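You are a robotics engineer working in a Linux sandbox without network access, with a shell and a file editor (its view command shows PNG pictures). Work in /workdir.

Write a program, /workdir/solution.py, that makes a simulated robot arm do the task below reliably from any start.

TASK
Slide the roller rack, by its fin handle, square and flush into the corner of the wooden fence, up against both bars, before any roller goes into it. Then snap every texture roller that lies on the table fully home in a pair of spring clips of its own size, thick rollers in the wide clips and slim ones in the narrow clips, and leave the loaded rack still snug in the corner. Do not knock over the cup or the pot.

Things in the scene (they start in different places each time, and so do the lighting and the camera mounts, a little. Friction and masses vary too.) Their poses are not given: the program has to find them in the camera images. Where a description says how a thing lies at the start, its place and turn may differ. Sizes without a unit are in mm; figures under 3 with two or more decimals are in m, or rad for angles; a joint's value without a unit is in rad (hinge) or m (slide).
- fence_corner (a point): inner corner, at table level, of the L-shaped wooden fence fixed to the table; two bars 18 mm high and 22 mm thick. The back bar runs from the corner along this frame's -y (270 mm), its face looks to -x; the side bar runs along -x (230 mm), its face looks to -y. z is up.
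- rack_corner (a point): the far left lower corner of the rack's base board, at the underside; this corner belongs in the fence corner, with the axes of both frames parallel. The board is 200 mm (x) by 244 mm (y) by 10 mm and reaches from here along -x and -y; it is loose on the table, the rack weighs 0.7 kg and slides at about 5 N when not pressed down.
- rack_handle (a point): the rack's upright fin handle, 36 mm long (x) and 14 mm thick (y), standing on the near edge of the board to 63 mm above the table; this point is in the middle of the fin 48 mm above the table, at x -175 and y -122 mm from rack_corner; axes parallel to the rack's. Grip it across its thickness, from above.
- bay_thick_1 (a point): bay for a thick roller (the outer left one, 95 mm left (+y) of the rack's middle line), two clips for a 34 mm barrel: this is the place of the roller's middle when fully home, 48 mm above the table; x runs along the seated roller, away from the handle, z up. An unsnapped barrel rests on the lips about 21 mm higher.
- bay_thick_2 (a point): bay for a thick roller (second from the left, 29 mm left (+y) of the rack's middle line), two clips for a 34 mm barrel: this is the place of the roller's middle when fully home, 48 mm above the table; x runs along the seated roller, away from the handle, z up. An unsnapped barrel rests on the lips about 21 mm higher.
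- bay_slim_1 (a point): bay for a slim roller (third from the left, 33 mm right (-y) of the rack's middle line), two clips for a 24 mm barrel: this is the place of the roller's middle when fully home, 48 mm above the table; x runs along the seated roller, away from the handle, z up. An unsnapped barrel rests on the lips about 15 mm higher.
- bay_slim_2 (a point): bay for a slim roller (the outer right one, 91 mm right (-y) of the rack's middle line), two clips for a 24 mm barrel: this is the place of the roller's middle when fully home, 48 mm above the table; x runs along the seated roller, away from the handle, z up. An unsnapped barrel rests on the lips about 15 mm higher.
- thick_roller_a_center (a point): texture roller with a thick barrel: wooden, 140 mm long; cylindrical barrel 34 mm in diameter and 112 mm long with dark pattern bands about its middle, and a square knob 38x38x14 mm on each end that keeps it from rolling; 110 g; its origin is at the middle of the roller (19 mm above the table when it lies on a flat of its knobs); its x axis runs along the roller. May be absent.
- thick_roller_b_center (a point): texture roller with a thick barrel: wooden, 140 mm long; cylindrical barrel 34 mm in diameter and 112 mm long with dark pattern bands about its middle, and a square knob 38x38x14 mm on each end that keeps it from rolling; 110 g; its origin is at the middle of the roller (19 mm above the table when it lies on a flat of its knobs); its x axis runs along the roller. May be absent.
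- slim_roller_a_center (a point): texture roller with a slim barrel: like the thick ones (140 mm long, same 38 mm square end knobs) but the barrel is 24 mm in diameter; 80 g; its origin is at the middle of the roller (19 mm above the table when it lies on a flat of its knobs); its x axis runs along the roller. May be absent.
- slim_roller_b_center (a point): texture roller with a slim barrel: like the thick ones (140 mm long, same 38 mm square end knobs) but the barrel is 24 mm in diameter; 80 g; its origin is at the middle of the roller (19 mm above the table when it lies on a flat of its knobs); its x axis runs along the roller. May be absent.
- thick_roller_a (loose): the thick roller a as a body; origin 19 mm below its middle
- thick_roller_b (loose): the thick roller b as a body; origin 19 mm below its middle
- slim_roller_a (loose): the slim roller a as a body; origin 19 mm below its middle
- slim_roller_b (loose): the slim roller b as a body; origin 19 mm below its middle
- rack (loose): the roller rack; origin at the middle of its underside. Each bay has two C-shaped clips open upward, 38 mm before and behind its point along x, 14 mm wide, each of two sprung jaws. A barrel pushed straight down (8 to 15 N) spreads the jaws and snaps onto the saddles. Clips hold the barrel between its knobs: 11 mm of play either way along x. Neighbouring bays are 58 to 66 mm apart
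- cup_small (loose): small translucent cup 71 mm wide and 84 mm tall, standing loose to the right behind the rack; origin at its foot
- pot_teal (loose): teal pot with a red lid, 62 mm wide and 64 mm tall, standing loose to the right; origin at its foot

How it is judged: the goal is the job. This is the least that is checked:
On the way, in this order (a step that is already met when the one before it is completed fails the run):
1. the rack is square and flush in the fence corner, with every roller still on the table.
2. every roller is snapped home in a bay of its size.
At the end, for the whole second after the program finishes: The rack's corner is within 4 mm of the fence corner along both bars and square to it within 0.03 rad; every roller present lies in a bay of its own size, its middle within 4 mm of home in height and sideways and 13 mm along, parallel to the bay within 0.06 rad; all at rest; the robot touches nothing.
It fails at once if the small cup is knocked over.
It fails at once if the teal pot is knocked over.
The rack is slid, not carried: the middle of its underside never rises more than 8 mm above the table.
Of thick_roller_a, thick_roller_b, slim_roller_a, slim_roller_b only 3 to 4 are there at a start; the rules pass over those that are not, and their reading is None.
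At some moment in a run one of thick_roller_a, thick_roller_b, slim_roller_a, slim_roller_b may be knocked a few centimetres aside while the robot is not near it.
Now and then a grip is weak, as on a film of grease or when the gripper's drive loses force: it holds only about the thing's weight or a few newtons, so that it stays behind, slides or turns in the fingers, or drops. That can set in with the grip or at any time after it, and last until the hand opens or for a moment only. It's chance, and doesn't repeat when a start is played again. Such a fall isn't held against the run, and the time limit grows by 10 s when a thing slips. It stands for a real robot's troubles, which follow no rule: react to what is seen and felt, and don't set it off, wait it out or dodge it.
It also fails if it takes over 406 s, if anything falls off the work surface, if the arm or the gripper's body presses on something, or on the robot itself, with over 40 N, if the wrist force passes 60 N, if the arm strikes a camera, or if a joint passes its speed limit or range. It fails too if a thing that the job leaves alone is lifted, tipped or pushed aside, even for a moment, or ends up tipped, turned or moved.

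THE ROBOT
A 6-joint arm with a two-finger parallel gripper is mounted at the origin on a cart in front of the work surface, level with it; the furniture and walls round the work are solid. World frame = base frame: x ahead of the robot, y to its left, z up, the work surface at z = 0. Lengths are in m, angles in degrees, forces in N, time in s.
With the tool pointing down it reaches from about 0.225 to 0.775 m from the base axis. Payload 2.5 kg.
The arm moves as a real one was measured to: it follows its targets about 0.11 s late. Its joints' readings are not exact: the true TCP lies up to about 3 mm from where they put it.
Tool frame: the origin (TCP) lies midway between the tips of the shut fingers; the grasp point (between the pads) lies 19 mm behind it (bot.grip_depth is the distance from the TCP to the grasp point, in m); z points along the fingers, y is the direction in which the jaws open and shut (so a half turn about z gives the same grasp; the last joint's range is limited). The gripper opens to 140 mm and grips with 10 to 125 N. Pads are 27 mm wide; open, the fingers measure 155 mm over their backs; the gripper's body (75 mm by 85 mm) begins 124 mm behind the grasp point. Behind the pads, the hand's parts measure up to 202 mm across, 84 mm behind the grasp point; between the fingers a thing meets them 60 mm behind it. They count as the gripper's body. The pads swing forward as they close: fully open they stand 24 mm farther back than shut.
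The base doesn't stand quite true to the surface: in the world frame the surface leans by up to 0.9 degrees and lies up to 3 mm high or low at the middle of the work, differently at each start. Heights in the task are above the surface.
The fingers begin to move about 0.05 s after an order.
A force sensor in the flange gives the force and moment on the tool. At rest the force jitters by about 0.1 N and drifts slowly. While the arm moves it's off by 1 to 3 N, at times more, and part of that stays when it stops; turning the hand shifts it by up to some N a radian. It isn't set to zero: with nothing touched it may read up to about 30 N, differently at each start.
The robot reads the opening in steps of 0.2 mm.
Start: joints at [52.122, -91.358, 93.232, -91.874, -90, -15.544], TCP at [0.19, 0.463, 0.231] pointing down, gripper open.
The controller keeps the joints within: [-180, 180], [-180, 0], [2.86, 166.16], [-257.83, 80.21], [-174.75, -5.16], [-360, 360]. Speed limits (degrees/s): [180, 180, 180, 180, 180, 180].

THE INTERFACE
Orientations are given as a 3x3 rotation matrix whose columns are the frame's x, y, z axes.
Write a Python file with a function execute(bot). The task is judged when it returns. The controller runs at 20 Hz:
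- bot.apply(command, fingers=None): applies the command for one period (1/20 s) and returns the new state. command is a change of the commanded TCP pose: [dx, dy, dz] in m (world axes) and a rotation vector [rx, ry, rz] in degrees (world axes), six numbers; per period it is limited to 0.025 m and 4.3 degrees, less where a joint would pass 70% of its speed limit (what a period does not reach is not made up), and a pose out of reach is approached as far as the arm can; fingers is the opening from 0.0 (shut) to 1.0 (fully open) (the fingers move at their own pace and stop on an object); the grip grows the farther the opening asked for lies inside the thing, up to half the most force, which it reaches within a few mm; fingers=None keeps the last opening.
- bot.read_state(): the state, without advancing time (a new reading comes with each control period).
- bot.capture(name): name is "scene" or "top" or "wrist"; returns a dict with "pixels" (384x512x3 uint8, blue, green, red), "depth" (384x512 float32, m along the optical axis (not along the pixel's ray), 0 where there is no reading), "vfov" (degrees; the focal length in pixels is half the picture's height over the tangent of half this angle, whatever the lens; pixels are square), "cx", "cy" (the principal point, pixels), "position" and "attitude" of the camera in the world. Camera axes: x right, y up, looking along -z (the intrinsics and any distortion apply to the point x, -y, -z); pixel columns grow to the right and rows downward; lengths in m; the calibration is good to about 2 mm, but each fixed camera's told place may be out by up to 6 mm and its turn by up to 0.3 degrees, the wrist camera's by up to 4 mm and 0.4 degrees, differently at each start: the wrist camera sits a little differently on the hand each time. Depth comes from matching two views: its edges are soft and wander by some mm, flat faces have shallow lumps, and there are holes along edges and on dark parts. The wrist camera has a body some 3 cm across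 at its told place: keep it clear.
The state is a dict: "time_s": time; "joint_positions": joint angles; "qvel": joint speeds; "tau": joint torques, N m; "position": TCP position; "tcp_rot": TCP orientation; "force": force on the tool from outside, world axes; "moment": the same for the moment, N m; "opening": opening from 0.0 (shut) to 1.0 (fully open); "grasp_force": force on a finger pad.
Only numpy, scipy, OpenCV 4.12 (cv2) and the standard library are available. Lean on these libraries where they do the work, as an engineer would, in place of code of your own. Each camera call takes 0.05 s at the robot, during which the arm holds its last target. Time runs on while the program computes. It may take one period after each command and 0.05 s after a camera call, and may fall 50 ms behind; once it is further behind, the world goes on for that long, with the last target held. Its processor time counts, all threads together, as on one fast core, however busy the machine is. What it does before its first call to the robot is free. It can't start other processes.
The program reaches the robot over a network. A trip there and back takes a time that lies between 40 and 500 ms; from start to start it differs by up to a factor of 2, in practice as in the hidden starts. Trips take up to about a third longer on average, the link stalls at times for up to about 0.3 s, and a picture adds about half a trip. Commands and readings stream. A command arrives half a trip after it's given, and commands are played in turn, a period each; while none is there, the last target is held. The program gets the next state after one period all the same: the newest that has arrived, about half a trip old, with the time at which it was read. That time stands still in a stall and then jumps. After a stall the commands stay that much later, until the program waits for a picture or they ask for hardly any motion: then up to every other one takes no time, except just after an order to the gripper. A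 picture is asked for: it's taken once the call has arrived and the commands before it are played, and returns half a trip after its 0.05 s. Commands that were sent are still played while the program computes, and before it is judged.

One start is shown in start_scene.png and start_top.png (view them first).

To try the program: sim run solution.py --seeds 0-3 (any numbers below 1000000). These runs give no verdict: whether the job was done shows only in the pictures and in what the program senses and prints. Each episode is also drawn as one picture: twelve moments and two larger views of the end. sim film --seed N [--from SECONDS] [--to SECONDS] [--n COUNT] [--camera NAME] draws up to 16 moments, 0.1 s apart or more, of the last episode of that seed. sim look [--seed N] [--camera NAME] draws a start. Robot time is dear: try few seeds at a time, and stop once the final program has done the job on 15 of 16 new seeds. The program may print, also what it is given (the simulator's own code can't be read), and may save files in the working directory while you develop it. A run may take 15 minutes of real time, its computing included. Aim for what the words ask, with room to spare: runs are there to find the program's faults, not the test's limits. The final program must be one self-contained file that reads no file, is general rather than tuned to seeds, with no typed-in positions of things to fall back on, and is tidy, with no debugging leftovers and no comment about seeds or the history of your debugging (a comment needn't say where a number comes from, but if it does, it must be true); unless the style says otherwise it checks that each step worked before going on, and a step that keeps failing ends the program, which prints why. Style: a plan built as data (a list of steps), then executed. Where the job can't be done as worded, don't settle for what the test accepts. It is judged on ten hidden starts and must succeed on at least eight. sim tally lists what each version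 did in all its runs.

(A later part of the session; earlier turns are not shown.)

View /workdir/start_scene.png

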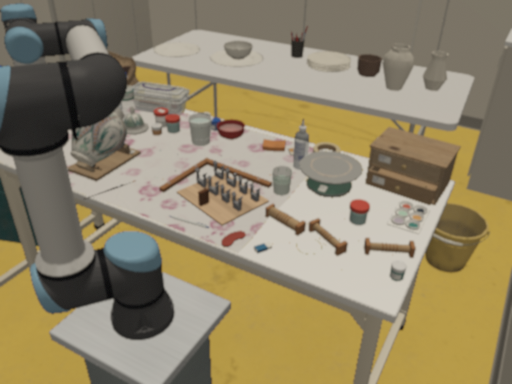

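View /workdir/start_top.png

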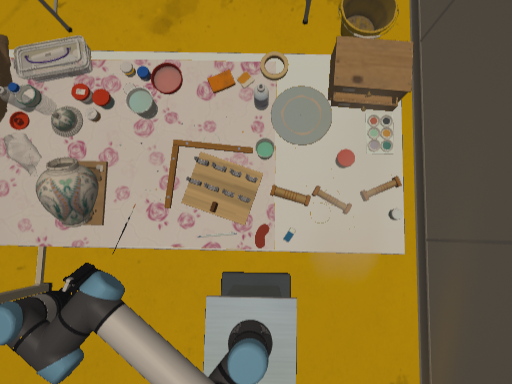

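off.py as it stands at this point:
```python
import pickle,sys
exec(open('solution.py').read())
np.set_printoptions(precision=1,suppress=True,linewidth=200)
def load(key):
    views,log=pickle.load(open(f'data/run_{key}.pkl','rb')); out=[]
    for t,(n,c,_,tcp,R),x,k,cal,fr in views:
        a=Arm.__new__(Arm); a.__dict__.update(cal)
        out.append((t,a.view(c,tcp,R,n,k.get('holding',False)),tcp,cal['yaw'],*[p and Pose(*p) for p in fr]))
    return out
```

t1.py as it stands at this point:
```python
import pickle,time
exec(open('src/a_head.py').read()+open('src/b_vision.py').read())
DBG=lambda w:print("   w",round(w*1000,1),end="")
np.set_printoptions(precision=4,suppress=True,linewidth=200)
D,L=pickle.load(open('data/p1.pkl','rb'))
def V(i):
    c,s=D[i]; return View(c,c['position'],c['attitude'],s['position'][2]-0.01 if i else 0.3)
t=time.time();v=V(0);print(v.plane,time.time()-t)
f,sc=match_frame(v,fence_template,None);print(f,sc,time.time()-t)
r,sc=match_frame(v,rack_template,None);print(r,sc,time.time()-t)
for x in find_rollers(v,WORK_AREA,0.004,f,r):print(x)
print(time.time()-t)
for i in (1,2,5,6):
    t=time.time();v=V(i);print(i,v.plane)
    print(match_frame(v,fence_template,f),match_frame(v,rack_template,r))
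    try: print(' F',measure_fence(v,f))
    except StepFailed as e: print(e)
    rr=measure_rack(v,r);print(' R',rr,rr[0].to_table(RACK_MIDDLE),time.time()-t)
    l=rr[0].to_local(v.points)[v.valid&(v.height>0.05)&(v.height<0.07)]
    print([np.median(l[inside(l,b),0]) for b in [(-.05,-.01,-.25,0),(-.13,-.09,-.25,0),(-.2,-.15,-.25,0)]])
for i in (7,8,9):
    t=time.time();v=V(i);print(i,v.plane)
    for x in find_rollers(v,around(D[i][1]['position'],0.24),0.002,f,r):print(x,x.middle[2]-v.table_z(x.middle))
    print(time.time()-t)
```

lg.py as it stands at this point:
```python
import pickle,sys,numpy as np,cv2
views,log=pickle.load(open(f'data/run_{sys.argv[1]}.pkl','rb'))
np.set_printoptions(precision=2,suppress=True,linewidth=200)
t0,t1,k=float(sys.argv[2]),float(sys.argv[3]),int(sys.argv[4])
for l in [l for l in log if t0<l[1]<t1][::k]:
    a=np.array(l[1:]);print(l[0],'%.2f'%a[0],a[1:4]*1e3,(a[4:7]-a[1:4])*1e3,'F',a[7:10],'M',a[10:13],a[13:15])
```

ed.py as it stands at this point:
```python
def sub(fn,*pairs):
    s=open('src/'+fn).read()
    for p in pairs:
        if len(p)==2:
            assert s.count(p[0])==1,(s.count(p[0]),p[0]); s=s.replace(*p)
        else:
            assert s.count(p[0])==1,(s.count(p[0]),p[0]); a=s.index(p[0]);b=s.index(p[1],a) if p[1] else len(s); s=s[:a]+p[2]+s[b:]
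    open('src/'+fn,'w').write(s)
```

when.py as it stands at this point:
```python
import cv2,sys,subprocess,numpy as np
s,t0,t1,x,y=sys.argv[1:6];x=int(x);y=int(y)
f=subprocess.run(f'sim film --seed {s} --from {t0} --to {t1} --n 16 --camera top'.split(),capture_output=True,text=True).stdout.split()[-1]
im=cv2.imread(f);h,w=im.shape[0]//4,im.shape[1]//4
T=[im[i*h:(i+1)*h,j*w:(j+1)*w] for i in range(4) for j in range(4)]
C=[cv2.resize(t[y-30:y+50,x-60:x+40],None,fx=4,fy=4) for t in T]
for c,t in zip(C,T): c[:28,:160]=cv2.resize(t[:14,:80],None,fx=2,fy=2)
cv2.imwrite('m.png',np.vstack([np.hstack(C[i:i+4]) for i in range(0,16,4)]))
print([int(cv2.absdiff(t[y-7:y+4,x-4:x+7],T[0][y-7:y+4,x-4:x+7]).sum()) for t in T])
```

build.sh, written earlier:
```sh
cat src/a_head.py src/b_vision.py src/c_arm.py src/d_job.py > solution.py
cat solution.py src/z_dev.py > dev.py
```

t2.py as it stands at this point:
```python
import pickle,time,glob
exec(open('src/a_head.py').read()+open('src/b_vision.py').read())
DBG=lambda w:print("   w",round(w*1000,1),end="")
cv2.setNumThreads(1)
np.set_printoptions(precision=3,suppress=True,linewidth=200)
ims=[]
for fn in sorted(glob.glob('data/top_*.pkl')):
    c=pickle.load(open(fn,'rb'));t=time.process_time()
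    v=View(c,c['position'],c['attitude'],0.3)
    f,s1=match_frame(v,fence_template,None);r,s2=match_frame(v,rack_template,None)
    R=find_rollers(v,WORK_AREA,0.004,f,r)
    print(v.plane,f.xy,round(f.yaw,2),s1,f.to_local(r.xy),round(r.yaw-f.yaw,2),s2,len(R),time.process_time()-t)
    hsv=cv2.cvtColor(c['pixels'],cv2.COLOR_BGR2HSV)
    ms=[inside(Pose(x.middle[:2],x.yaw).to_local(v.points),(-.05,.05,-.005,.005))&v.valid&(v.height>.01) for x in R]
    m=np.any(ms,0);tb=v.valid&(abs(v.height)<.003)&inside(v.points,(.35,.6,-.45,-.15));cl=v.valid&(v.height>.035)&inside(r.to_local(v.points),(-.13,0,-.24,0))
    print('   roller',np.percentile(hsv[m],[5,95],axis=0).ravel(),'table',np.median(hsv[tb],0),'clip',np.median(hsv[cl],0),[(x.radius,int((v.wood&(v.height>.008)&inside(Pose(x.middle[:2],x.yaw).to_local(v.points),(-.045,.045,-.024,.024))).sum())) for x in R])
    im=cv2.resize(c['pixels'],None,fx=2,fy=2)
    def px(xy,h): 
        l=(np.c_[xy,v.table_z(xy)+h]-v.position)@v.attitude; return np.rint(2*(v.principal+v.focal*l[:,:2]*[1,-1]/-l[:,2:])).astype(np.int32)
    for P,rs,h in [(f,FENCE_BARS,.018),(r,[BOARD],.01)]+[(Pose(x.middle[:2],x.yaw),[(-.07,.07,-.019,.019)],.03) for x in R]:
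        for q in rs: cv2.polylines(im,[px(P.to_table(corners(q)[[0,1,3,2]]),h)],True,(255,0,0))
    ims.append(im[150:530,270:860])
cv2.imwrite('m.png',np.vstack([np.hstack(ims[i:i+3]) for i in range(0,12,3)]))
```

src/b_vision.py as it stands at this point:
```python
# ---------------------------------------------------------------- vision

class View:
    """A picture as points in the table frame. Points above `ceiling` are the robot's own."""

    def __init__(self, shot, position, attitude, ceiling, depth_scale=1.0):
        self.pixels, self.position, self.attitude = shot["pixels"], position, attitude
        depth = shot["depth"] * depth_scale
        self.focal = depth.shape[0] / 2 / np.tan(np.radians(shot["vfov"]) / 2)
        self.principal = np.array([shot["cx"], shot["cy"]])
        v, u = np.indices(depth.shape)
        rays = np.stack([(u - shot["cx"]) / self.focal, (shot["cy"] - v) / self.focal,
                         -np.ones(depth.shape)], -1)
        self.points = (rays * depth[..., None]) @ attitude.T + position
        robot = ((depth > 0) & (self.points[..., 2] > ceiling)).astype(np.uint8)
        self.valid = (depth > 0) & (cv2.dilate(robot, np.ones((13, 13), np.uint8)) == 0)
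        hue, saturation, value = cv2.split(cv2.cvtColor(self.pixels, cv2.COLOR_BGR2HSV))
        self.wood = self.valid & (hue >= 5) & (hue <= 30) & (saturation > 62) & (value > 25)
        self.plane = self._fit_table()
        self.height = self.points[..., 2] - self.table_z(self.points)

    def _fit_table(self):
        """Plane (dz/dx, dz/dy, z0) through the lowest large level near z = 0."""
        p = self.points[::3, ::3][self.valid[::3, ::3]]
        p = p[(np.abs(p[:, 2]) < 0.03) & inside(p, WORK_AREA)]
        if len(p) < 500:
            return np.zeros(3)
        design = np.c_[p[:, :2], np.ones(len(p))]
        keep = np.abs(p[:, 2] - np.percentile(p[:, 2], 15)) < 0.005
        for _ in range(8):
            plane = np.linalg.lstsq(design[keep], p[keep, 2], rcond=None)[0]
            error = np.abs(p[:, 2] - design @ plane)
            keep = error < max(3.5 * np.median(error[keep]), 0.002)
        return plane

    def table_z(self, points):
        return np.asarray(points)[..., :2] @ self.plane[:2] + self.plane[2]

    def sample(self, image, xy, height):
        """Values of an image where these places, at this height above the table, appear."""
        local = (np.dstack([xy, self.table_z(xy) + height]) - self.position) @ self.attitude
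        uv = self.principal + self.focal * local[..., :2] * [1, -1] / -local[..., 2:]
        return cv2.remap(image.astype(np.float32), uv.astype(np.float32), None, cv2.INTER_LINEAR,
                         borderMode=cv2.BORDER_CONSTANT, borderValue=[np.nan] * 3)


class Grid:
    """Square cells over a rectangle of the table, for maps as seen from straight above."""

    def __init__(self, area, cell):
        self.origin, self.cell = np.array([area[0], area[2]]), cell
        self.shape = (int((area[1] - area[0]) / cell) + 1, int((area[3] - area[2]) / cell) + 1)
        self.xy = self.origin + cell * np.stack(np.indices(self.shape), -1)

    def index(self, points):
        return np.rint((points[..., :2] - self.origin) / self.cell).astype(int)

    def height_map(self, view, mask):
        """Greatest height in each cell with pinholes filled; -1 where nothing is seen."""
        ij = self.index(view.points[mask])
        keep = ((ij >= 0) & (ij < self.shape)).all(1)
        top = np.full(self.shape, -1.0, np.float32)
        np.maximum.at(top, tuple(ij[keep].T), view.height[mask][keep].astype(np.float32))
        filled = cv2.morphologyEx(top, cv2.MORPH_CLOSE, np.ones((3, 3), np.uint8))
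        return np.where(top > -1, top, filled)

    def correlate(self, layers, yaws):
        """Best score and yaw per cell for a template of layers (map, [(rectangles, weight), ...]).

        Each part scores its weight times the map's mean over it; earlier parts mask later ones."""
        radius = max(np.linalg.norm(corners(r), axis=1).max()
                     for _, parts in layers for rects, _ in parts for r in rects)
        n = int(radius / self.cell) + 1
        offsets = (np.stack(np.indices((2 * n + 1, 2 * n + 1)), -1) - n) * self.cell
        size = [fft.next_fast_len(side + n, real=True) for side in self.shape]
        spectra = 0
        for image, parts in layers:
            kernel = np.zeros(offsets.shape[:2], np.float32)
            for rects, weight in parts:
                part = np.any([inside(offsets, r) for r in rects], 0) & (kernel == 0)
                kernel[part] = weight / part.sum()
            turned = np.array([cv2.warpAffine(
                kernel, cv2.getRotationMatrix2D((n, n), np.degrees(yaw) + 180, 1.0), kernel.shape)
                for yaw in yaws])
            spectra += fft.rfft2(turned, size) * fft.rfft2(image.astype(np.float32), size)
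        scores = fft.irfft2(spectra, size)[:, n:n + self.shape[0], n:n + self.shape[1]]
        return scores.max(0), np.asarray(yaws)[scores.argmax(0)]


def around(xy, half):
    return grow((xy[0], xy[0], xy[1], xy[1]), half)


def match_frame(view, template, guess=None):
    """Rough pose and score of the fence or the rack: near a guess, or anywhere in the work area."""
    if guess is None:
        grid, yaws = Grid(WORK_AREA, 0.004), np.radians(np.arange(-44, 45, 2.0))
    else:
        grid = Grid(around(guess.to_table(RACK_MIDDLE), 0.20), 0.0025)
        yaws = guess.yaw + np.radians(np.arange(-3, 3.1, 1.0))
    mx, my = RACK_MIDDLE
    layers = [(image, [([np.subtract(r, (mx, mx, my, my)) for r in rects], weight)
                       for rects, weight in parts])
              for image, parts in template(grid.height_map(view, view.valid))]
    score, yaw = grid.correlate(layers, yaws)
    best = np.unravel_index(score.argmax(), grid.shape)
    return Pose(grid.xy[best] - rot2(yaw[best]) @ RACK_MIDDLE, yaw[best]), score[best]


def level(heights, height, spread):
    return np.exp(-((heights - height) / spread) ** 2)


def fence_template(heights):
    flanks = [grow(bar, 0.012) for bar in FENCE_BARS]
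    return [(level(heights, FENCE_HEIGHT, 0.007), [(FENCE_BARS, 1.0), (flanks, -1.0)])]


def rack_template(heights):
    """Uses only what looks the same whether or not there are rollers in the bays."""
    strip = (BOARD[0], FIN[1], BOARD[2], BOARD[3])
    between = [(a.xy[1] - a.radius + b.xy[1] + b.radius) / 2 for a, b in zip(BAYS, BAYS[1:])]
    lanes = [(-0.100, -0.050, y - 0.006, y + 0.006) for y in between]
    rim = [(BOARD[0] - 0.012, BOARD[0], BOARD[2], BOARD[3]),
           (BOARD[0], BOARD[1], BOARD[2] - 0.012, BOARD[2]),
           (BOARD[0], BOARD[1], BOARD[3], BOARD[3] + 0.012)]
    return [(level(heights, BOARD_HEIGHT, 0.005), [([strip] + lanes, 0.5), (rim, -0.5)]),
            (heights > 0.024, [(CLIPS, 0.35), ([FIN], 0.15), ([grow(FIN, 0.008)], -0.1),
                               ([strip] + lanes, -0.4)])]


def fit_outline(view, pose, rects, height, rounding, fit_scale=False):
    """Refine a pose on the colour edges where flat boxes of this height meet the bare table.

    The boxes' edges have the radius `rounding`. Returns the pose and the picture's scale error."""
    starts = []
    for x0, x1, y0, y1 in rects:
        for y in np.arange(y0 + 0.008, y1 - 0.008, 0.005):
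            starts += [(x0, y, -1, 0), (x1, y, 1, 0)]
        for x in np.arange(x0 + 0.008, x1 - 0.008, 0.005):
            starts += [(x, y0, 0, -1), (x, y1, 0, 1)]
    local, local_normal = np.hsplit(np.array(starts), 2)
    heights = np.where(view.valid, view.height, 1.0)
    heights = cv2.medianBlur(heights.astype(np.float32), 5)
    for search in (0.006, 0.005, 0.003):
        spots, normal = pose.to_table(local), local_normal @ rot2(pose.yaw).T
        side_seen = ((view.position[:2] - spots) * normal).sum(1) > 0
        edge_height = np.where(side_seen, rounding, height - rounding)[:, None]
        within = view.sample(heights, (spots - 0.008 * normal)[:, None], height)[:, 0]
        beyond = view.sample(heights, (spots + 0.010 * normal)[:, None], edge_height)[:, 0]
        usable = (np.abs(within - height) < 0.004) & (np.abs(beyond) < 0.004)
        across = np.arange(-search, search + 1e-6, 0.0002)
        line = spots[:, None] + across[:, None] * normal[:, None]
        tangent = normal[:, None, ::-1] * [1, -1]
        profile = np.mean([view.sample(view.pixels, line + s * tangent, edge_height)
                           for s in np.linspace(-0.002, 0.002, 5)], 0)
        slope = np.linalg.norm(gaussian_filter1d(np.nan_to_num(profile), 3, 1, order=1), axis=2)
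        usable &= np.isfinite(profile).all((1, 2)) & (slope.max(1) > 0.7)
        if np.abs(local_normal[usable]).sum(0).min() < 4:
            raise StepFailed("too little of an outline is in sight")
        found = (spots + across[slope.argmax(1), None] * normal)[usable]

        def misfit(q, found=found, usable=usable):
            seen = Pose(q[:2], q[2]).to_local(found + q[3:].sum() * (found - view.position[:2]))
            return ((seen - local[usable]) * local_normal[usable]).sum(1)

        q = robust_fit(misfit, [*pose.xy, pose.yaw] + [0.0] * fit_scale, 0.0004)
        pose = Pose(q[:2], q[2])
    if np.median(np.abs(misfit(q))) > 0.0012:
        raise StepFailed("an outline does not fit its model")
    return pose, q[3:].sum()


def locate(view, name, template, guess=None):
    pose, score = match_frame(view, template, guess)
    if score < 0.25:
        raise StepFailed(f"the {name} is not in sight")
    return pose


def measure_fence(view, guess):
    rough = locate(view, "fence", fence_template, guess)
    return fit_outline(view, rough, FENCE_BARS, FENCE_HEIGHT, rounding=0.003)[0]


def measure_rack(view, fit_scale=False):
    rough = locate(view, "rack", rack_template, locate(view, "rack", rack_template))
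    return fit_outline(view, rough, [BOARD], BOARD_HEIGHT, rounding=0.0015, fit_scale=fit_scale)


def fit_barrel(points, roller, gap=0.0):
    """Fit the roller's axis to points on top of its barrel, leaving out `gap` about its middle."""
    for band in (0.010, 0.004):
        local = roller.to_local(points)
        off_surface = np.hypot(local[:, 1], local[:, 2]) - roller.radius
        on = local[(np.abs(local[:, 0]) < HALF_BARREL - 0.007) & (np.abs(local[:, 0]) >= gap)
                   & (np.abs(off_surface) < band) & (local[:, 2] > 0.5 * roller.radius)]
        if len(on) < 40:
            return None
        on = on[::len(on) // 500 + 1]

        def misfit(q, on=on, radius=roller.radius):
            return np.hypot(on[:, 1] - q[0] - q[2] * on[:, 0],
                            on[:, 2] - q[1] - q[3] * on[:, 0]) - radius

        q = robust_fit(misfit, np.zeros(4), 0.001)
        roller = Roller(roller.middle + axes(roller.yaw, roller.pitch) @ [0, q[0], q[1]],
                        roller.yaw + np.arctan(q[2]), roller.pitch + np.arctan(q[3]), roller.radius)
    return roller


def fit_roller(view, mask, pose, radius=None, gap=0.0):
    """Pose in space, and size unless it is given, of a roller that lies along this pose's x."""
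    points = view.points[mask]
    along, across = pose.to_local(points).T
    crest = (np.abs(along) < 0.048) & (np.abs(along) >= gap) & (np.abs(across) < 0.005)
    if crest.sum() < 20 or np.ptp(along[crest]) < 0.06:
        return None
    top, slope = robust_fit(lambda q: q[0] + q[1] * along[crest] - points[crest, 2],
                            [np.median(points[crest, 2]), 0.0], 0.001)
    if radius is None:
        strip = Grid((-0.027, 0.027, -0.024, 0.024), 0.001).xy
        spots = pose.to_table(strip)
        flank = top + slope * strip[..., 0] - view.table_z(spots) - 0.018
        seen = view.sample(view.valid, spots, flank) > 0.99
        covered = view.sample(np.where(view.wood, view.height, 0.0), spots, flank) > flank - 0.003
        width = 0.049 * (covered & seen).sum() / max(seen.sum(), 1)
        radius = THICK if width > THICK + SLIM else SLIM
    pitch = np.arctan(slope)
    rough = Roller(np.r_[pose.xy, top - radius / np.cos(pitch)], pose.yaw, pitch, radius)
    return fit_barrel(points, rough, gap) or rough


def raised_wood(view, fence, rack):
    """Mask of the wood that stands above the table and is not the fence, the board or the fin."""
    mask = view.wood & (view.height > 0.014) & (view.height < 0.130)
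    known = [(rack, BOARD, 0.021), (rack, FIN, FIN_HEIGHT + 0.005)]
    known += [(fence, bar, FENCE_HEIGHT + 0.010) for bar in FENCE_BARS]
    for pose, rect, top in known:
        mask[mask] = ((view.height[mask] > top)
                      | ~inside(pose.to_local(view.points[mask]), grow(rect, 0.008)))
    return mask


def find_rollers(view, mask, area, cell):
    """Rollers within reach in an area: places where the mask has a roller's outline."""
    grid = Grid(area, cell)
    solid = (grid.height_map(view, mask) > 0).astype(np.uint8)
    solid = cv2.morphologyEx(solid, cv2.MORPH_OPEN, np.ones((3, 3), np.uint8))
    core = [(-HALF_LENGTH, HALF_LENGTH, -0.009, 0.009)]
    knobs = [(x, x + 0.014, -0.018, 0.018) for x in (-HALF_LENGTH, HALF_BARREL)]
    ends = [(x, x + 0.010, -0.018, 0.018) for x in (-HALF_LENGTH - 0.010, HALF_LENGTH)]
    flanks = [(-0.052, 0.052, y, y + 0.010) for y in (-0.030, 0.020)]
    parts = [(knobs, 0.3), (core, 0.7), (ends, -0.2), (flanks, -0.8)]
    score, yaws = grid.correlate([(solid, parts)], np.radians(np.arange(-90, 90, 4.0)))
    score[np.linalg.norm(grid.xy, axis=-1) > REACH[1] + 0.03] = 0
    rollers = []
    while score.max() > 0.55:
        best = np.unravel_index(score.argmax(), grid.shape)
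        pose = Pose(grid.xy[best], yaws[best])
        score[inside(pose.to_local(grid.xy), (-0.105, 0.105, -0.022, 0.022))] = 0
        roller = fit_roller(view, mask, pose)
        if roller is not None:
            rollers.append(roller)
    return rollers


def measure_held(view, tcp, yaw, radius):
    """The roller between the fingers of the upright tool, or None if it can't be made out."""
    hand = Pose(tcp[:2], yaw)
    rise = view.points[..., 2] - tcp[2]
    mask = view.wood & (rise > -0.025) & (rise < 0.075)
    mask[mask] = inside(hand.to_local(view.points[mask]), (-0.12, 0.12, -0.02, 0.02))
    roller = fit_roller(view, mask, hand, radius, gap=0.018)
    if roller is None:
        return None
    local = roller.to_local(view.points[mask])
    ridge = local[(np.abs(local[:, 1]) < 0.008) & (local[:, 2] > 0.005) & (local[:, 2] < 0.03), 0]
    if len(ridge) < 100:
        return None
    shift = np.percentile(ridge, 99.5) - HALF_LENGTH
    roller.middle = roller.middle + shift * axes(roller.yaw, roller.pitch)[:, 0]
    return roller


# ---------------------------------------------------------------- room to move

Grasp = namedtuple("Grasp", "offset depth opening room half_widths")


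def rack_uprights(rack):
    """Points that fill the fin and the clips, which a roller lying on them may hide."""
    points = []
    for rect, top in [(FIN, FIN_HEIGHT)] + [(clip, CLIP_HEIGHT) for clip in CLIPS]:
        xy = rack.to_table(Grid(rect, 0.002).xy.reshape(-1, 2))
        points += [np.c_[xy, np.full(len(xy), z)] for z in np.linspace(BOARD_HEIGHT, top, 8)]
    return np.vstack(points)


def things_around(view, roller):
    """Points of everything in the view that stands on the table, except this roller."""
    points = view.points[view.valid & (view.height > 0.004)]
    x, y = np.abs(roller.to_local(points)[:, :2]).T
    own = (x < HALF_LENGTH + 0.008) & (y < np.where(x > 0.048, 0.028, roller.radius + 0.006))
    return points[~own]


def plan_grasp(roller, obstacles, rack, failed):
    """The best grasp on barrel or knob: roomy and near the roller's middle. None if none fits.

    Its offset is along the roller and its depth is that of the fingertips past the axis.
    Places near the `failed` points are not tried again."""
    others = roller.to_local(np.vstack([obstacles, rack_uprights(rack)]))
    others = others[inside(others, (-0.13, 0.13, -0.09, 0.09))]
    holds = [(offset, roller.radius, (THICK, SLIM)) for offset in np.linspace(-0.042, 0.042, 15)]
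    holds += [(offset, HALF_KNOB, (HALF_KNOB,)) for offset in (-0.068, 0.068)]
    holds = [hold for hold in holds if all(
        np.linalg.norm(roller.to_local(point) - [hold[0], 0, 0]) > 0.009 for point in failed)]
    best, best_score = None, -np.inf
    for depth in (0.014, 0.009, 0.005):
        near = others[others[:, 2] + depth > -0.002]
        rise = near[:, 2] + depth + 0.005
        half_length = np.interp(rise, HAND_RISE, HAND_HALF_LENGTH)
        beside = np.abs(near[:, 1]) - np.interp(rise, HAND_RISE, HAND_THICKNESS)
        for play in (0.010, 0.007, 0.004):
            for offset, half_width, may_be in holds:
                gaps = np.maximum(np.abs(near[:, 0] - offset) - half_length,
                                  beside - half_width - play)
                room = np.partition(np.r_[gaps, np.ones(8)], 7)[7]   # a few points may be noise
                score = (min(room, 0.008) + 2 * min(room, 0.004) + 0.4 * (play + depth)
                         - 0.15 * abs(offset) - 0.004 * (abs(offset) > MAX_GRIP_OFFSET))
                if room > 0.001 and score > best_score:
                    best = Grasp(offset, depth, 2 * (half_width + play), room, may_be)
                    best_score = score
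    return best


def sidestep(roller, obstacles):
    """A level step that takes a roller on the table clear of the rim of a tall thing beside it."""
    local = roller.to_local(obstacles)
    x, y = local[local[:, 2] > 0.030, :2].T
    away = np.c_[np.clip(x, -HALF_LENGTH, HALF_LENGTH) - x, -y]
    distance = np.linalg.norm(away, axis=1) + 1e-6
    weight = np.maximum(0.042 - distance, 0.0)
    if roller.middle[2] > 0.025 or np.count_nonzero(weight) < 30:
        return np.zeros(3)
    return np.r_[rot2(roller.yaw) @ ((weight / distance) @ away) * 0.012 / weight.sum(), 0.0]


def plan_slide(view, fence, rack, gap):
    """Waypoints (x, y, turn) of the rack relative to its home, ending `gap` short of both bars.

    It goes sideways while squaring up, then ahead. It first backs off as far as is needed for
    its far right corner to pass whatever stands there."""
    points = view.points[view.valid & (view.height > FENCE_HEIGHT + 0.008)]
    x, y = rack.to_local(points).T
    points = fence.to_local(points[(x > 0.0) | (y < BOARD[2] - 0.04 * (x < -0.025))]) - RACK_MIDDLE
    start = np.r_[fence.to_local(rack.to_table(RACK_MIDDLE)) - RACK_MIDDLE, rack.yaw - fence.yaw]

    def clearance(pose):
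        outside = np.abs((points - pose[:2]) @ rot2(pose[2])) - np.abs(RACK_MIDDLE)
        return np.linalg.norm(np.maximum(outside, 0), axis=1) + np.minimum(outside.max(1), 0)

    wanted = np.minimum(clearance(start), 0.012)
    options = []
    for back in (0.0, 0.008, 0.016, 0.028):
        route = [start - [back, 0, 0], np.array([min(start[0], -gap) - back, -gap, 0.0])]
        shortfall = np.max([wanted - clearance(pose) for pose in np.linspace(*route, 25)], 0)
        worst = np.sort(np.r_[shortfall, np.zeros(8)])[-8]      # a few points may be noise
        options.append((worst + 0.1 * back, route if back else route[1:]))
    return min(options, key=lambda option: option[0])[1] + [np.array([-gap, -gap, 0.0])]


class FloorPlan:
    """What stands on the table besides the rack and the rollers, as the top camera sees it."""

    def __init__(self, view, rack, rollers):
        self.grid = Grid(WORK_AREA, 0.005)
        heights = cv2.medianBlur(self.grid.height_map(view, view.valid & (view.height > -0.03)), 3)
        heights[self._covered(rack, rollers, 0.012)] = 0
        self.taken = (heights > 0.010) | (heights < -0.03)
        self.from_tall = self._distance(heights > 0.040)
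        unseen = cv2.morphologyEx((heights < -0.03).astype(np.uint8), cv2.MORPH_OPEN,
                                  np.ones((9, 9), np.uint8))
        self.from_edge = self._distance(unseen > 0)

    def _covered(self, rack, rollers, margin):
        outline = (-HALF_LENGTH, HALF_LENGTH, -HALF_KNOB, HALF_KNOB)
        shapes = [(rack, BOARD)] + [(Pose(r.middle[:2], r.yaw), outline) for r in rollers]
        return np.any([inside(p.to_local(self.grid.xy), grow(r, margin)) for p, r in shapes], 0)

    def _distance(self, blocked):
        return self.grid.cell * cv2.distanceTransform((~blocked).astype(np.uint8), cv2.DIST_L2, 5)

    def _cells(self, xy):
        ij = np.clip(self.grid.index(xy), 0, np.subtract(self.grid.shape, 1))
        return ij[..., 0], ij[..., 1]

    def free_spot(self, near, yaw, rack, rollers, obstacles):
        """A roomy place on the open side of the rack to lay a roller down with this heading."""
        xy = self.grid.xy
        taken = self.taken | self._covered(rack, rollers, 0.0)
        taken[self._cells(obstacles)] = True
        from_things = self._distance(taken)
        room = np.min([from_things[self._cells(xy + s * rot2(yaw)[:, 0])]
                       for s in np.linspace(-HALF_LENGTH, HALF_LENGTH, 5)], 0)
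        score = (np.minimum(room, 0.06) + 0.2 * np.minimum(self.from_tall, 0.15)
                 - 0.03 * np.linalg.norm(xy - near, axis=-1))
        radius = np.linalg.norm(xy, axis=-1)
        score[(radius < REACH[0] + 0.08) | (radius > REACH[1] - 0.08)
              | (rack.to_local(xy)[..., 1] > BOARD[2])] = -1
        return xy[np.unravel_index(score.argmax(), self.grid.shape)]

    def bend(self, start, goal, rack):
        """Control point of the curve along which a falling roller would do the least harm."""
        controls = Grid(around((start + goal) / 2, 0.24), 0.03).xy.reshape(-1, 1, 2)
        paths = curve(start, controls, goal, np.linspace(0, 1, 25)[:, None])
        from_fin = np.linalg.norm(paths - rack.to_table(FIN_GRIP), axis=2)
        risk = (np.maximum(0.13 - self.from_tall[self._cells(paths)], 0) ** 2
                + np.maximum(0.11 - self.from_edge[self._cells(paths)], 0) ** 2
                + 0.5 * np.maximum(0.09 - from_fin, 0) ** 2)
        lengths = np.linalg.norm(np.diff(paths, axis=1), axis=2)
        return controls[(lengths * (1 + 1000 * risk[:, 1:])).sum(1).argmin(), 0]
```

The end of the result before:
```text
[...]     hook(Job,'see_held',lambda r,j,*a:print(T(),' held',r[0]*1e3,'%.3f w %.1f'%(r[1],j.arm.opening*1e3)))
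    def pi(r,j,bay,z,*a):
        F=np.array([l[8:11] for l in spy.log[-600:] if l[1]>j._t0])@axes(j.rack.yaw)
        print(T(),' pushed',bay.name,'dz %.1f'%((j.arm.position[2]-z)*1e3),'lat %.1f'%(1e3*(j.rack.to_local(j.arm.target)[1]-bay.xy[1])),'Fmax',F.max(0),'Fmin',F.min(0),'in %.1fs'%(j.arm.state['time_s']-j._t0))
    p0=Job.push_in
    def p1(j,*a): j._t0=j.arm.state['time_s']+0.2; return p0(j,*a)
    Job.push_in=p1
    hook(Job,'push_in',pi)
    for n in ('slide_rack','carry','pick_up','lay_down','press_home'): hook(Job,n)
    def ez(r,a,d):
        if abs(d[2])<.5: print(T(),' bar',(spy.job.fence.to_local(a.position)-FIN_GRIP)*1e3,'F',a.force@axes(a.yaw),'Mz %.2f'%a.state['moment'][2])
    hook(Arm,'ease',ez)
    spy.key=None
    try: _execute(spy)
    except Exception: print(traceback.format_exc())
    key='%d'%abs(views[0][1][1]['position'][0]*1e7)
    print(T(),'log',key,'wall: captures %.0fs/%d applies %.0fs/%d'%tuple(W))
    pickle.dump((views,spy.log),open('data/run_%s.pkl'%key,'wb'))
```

```bash
cd /workdir && cat > t1.py <<'E'
from off import *
L=load(3741655)
t,v,tcp,yaw,fence,rack=L[1]
fence=measure_fence(v,fence); rack=measure_rack(v)[0]
print(fence.to_local(rack.xy)*1e3,(rack.yaw-fence.yaw)*1e3)
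P=v.points[v.valid&(v.height>0.026)];H=v.height[v.valid&(v.height>0.026)]
xy=rack.to_local(P)
m=inside(xy,(-0.04,0.08,-0.33,-0.22))
im=np.full((800,800,3),255,np.uint8)
def px(p): return (int(400-(p[1]+0.244)*5000),int(500-p[0]*5000))
for p,h in zip(xy[m],H[m]): cv2.circle(im,px(p),1,(int(255-h*2500),0,int(h*2500)),-1)
cv2.rectangle(im,px((0,0)),px((-0.2,-0.244)),(0,160,0),1)
c=rack.to_local(fence.to_table(corners(FENCE_BARS[0])))
for p in c: cv2.circle(im,px(p),4,(0,0,0),-1)
c=rack.to_local(fence.to_table(corners(BOARD)))
for p in c: cv2.circle(im,px(p),4,(0,200,200),-1)
cv2.imwrite('m.png',np.hstack([im,cv2.resize(v.pixels,(1066,800))]))
print(plan_slide(v,fence,rack,0.004))
E
python3 t1.py; python3 lg.py 3741655 21 28 3
```

View /workdir/m.png

```text
[-50.7 -52.4] 95.11106543403378
[array([-0., -0.,  0.]), array([-0., -0.,  0.])]
slide_rack 21.10 [470.92 129.24  78.88] [ 0.36  0.18 26.08] F [ 0.13 -0.42  0.6 ] M [-0.56  0.15  0.06] [40.01  0.  ]
slide_rack 21.23 [470.92 129.24  61.38] [ 0.08  0.01 39.9 ] F [ 1.36 -0.23  0.78] M [-0.54  0.14  0.08] [40.01  0.  ]
slide_rack 21.38 [470.92 129.24  45.19] [ 0.13  0.01 46.85] F [-0.06 -0.84  0.1 ] M [-0.53  0.13  0.06] [40.01  0.  ]
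slide_rack 21.54 [470.92 129.24  34.5 ] [ 0.12  0.   42.29] F [ 0.2  -0.11  0.55] M [-0.53  0.13  0.05] [40.01  0.  ]
slide_rack 21.67 [470.92 129.24  29.64] [ 0.1   0.01 33.23] F [ 0.63  0.   -0.11] M [-0.53  0.13  0.07] [40.01  0.  ]
slide_rack 21.80 [470.92 129.24  29.31] [-0.02 -0.   19.06] F [ 0.62 -1.02 -0.83] M [-0.53  0.13  0.08] [40.01  0.  ]
slide_rack 21.98 [470.92 129.24  29.31] [-0.1  -0.    5.43] F [-0.6  -0.15 -0.31] M [-0.53  0.13  0.06] [40.01  0.  ]
slide_rack 22.11 [470.92 129.24  29.31] [-0.1  -0.01  1.1 ] F [-0.08 -0.24 -0.65] M [-0.53  0.14  0.05] [40.01  0.  ]
slide_rack 22.27 [470.92 129.24  29.31] [-0.04 -0.    0.03] F [0.39 0.09 0.02] M [-0.54  0.13  0.06] [40.01  0.  ]
slide_rack 22.39 [470.92 129.24  29.31] [-0.01  0.   -0.  ] F [ 0.47 -0.42  0.18] M [-0.54  0.13  0.06] [40.01  0.  ]
slide_rack 22.57 [470.92 129.24  29.31] [-0.01 -0.   -0.01] F [-0.09  0.05 -0.04] M [-0.53  0.13  0.07] [40.01  0.  ]
slide_rack 22.74 [470.92 129.24  29.31] [-0.01 -0.   -0.  ] F [ 0.1   0.19 -0.19] M [-0.54  0.13  0.05] [37.68  0.  ]
slide_rack 22.88 [470.92 129.24  29.31] [-0.   -0.   -0.01] F [ 0.03 -0.11 -0.  ] M [-0.54  0.12  0.06] [28.22  0.  ]
slide_rack 22.98 [470.92 129.24  29.31] [-0.01  0.   -0.01] F [ 0.05 -0.37  0.4 ] M [-0.54  0.13  0.07] [20.25  0.  ]
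slide_rack 23.09 [470.92 129.24  29.31] [0.07 0.17 0.18] F [-4.04  0.34  3.68] M [-0.26  1.26  0.16] [11.95 61.14]
slide_rack 23.35 [470.92 129.24  29.31] [0.11 0.15 0.24] F [-2.22  0.85  4.58] M [-0.2   0.76  0.16] [11.95 61.37]
slide_rack 23.50 [470.91 129.35  29.56] [0.12 0.05 0.  ] F [-2.28  0.64  5.  ] M [-0.19  0.76  0.15] [11.95 61.37]
slide_rack 23.65 [470.78 131.03  29.55] [ 0.25 -1.63  0.01] F [-2.16  0.6   4.69] M [-0.19  0.76  0.16] [11.95 61.37]
slide_rack 23.80 [470.49 134.73  29.53] [ 0.53 -5.33  0.04] F [-1.28  0.99  3.22] M [-0.18  0.48  0.17] [11.95 61.32]
slide_rack 23.96 [470.06 140.33  29.51] [  0.91 -10.73   0.08] F [ 0.16 -1.62  0.06] M [-0.78  0.06  0.14] [11.95 60.88]
slide_rack 24.10 [469.59 146.38  29.48] [  1.24 -15.21   0.11] F [-0.13 -2.7   0.44] M [-1.2   0.11 -0.07] [11.95 60.94]
slide_rack 24.20 [469.13 152.43  29.46] [  1.55 -18.95   0.15] F [ 0.05 -3.34  0.67] M [-1.23  0.11 -0.1 ] [11.95 60.95]
slide_rack 24.33 [468.66 158.48  29.43] [  1.7  -20.55   0.17] F [ 0.31 -2.95  0.96] M [-1.21  0.11 -0.09] [11.95 60.99]
slide_rack 24.47 [468.19 164.53  29.4 ] [  1.79 -21.32   0.2 ] F [-0.34 -3.29  1.48] M [-1.24  0.12 -0.13] [11.95 61.04]
slide_rack 24.63 [467.73 170.58  29.38] [  1.78 -20.67   0.23] F [-0.11 -3.16  1.75] M [-1.27  0.12 -0.12] [11.95 61.1 ]
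slide_rack 24.82 [467.26 176.63  29.35] [  1.71 -19.34   0.26] F [ 0.1  -3.28  2.16] M [-1.3   0.13 -0.16] [11.95 61.16]
slide_rack 24.99 [466.8  182.68  29.32] [  1.69 -18.55   0.3 ] F [ 0.34 -3.95  2.91] M [-1.36  0.14 -0.16] [11.95 61.22]
slide_rack 25.07 [466.36 188.28  29.3 ] [  1.91 -21.23   0.32] F [ 0.73 -3.79  3.06] M [-1.36  0.14 -0.16] [11.95 61.24]
slide_rack 25.28 [466.08 191.98  29.28] [  1.58 -16.39   0.34] F [ 0.61 -3.5   4.3 ] M [-1.41  0.15 -0.19] [11.95 61.31]
slide_rack 25.38 [465.95 193.66  29.28] [  1.47 -14.54   0.35] F [ 0.23 -4.51  4.67] M [-1.45  0.15 -0.19] [11.95 61.34]
slide_rack 25.53 [466.39 193.8   29.27] [ 0.57 -8.45  0.36] F [ 0.11 -3.94  3.86] M [-1.44  0.16 -0.21] [11.95 61.37]
slide_rack 25.75 [468.76 193.97  29.28] [-2.22 -2.89  0.36] F [-0.1 -3.9  4.6] M [-1.45  0.17 -0.22] [11.95 61.42]
slide_rack 25.89 [473.17 194.29  29.28] [-6.72 -1.64  0.37] F [ 0.61 -3.68  4.64] M [-1.47  0.17 -0.21] [11.95 61.44]
slide_rack 26.04 [479.15 194.71  29.28] [-12.52  -1.29   0.35] F [-2.89 -3.12  7.89] M [-1.34  1.2  -0.21] [11.95 61.79]
slide_rack 26.20 [485.24 195.15  29.28] [-16.51  -1.26   0.35] F [-5.11 -1.84  8.16] M [-0.78  1.56 -0.08] [11.95 61.84]
slide_rack 26.32 [491.34 195.59  29.28] [-19.29  -1.33   0.34] F [-4.89 -0.62  7.96] M [-0.64  1.56 -0.03] [11.95 61.79]
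slide_rack 26.50 [496.42 195.95  29.28] [-17.8   -1.19   0.27] F [-4.46 -0.22  6.92] M [-0.59  1.42 -0.02] [11.95 61.69]
slide_rack 26.64 [499.47 196.17  29.28] [-15.13  -1.     0.26] F [-4.13 -0.9   6.3 ] M [-0.58  1.4   0.  ] [11.95 61.69]
slide_rack 26.69 [500.48 196.24  29.29] [-14.11  -0.94   0.27] F [-3.8  -0.72  5.53] M [-0.56  1.38 -0.  ] [11.95 61.69]
slide_rack 26.94 [500.48 196.24  29.29] [-4.82 -0.27  0.33] F [-4.64 -0.89  7.32] M [-0.59  1.44 -0.02] [11.95 61.7 ]
slide_rack 27.07 [500.48 196.24  29.29] [-1.9  -0.06  0.33] F [-3.81 -1.26  7.42] M [-0.59  1.43  0.  ] [11.95 61.7 ]
slide_rack 27.23 [500.48 196.24  29.29] [-0.2   0.06  0.34] F [-3.88 -0.53  7.66] M [-0.59  1.45 -0.  ] [11.95 61.7 ]
slide_rack 27.36 [500.46 196.6   29.29] [ 0.02 -0.28  0.34] F [-3.94 -1.33  7.45] M [-0.61  1.47 -0.  ] [11.95 61.7 ]
slide_rack 27.53 [500.38 197.67  29.29] [ 0.12 -1.35  0.33] F [-3.75 -1.34  7.49] M [-0.6   1.46 -0.  ] [11.95 61.7 ]
slide_rack 27.68 [500.31 198.74  29.29] [ 0.19 -2.42  0.33] F [-3.92 -1.49  7.06] M [-0.61  1.47  0.  ] [11.95 61.7 ]
slide_rack 27.81 [500.3  198.82  29.29] [ 0.21 -2.31  0.34] F [-2.75 -3.04  6.41] M [-1.19  1.15 -0.04] [11.95 61.63]
slide_rack 27.97 [500.26 199.32  29.29] [ 0.43 -2.05  0.35] F [-0.1  -4.14  4.88] M [-1.51  0.38 -0.2 ] [11.95 61.43]
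```

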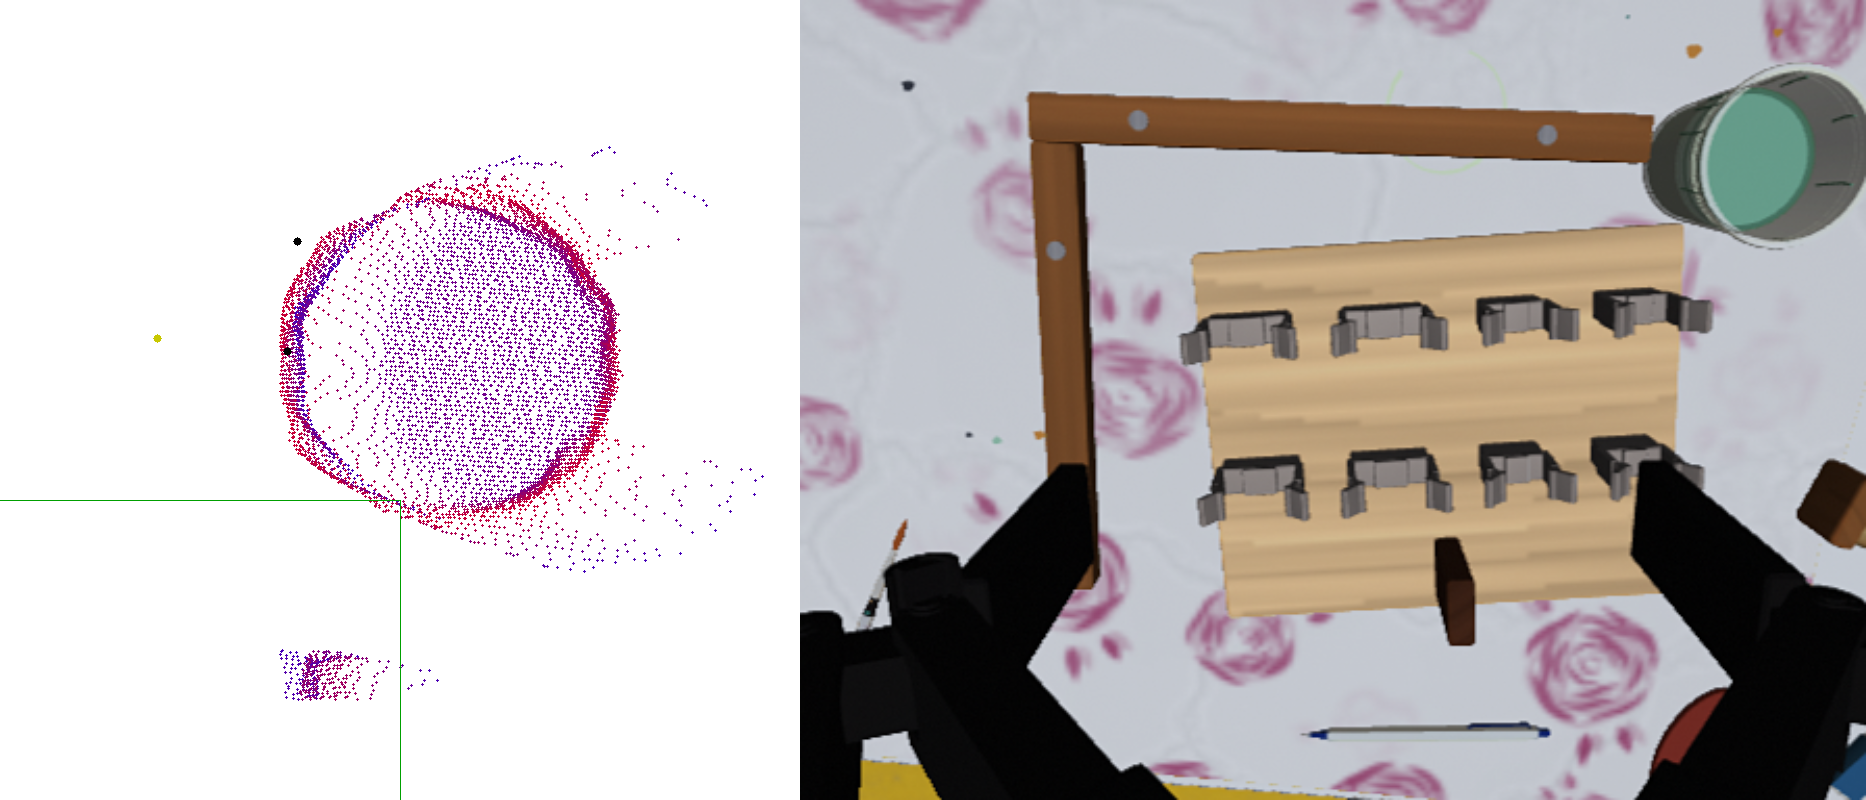

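```bash
cd /workdir && cat > t2.py <<'E'
from off import *
import glob,os,time
for f in sorted(glob.glob('data/run_*.pkl'),key=os.path.getmtime)[-40:]:
    k=f[9:-4]
    try:
        views,log=pickle.load(open(f,'rb'))
        t,(n,c,_,tcp,R),x,kk,cal,fr=views[1]
        a=Arm.__new__(Arm); a.__dict__.update(cal)
        v=a.view(c,tcp,R,n,False); fence=Pose(*fr[0])
        fence=measure_fence(v,fence); rack=measure_rack(v)[0]
        t0=time.time(); r=plan_slide(v,fence,rack,0.004); dt=time.time()-t0
        P=v.points[v.valid&(v.height>0.026)]; xy=rack.to_local(P); m=(xy[:,0]>0.0)|(xy[:,1]<-0.284)
        d=np.sort(np.linalg.norm(xy[m]-[0,-0.244],axis=1))
        print(k,fence.to_local(rack.xy)*1e3,'%.0f'%((rack.yaw-fence.yaw)*1e3),[x*1e3 for x in r],'near %.0f'%(1e3*d[8] if len(d)>8 else 999),'%.2fs'%dt)
    except Exception as e: print(k,'ERR',repr(e))
E
python3 t2.py; awk 'length>100' solution.py | wc -l; wc -l solution.py
```

```text
3769886 [-58.  -46.8] 90 [array([-46.6,  -4. ,   0. ]), array([-4., -4.,  0.])] near 64 0.02s
3786650 [-20.7 -79.1] -222 [array([-45.1,  -4. ,   0. ]), array([-4., -4.,  0.])] near 439 0.01s
3940730 [-25.5 -67.7] -83 [array([-35.2,  -4. ,   0. ]), array([-4., -4.,  0.])] near 26 0.06s
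4099283 [-30.2 -74.6] -137 [array([-46.,  -4.,   0.]), array([-4., -4.,  0.])] near 24 0.03s
3641103 [ -29.8 -100.3] -192 [array([-51.3,  -4. ,   0. ]), array([-4., -4.,  0.])] near 999 0.01s
3717234 [  -9.  -103.1] -248 [array([-35.8,  -4. ,   0. ]), array([-4., -4.,  0.])] near 88 0.02s
3821626 [-47.  -69.3] 50 [array([-40.8,  -4. ,   0. ]), array([-4., -4.,  0.])] near 107 0.01s
3727791 [-36.9 -91.5] -77 [array([-46.,  -4.,   0.]), array([-4., -4.,  0.])] near 53 0.01s
4073298 [-70.8 -26. ] 172 [array([-48.4,  -4. ,   0. ]), array([-4., -4.,  0.])] near 31 0.10s
4045374 [-40.9 -80.8] -53 [array([-47.1,  -4. ,   0. ]), array([-4., -4.,  0.])] near 28 0.12s
3741655 [-50.7 -52.4] 95 [array([-38.6,  -4. ,   0. ]), array([-4., -4.,  0.])] near 3 0.13s
4129828 [-47.2 -74. ] -44 [array([-52.4,  -4. ,   0. ]), array([-4., -4.,  0.])] near 4 0.06s
0
1172 solution.py
```

```bash
cd /workdir && python3 - <<'E'
from ed import sub
sub('b_vision.py',("""    wanted = np.minimum(clearance(start), 0.012)
""",""),("""        shortfall = np.max([wanted - clearance(pose) for pose in np.linspace(*route, 25)], 0)
""","""        shortfall = 0.008 - np.min([clearance(pose) for pose in np.linspace(*route, 25)], 0)
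"""))
E
sh build.sh; python3 t2.py; (cat dev.py; printf '\n_bp=build_plan\ndef build_plan(j):\n    return _bp(j)[:5]\n') > short.py; sim run short.py --seeds 200 && python3 when.py 200 19 40 138 90
```

```text
3769886 [-58.  -46.8] 90 [array([-46.6,  -4. ,   0. ]), array([-4., -4.,  0.])] near 64 0.02s
3786650 [-20.7 -79.1] -222 [array([-45.1,  -4. ,   0. ]), array([-4., -4.,  0.])] near 439 0.01s
3940730 [-25.5 -67.7] -83 [array([-35.2,  -4. ,   0. ]), array([-4., -4.,  0.])] near 26 0.03s
4099283 [-30.2 -74.6] -137 [array([-46.,  -4.,   0.]), array([-4., -4.,  0.])] near 24 0.02s
3641103 [ -29.8 -100.3] -192 [array([-51.3,  -4. ,   0. ]), array([-4., -4.,  0.])] near 999 0.00s
3717234 [  -9.  -103.1] -248 [array([-35.8,  -4. ,   0. ]), array([-4., -4.,  0.])] near 88 0.01s
3821626 [-47.  -69.3] 50 [array([-40.8,  -4. ,   0. ]), array([-4., -4.,  0.])] near 107 0.01s
3727791 [-36.9 -91.5] -77 [array([-46.,  -4.,   0.]), array([-4., -4.,  0.])] near 53 0.01s
4073298 [-70.8 -26. ] 172 [array([-48.4,  -4. ,   0. ]), array([-4., -4.,  0.])] near 31 0.06s
4045374 [-40.9 -80.8] -53 [array([-47.1,  -4. ,   0. ]), array([-4., -4.,  0.])] near 28 0.07s
3741655 [-50.7 -52.4] 95 [array([-54.6, -61.3,  95.1]), array([-54.6,  -4. ,   0. ]), array([-4., -4.,  0.])] near 3 0.10s
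4129828 [-47.2 -74. ] -44 [array([-68.4, -69.5, -43.6]), array([-68.4,  -4. ,   0. ]), array([-4., -4.,  0.])] near 4 0.04s
seed 200: ran (40.74 s, 2.45 s of it while the program computed)
  peaks (forces smoothed over 0.04 s; joint_speed as a share of its limit): {'wrist_N': 33.36, 'joint_speed': 0.54}
  printed:
       0.8 survey [(0.017, 0.51, -0.13), (0.017, 0.59, -0.22), (0.012, 0.43, -0.25), (0.012, 0.58, -0.32)]
      18.0 cal shift [ 0.9  0.1 -3.1] turn [-3.8  0.6  0. ] scale 1.0021 err 0.03
      20.4 rack [-50.7 -52.4] 95.2 mrad  loose 4
      20.4 route [array([-54.6, -61.4,  95.2]), array([-54.6,  -4. ,   0. ]), array([-4., -4.,  0.])]
      32.3  bar [-3.6  1.3] F [ -2.9 -17.5   7.7] Mz -0.38
      34.8  bar [0.6 0.8] F [-18.4  -5.4  19.9] Mz -0.44
      35.8  bar [0.4 1.2] F [-10.  -16.5  13.5] Mz -0.41
      39.1 rack [ 0.3 -0.7] -0.2 mrad  loose 4
    Done, with 0 rollers home: rack corner at (+0.3, -0.7) mm and -0.000 rad from the fence's; rollers above home, in mm: .
      39.1 log 3741655 wall: captures 12s/5 applies 85s/679
seed 200 drawn, picture: /workdir/pics/film_67_200.png
1 run
[0, 0, 0, 0, 1378, 1378, 1378, 1378, 1378, 1378, 1378, 1378, 1378, 1378, 1378, 1378]
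```

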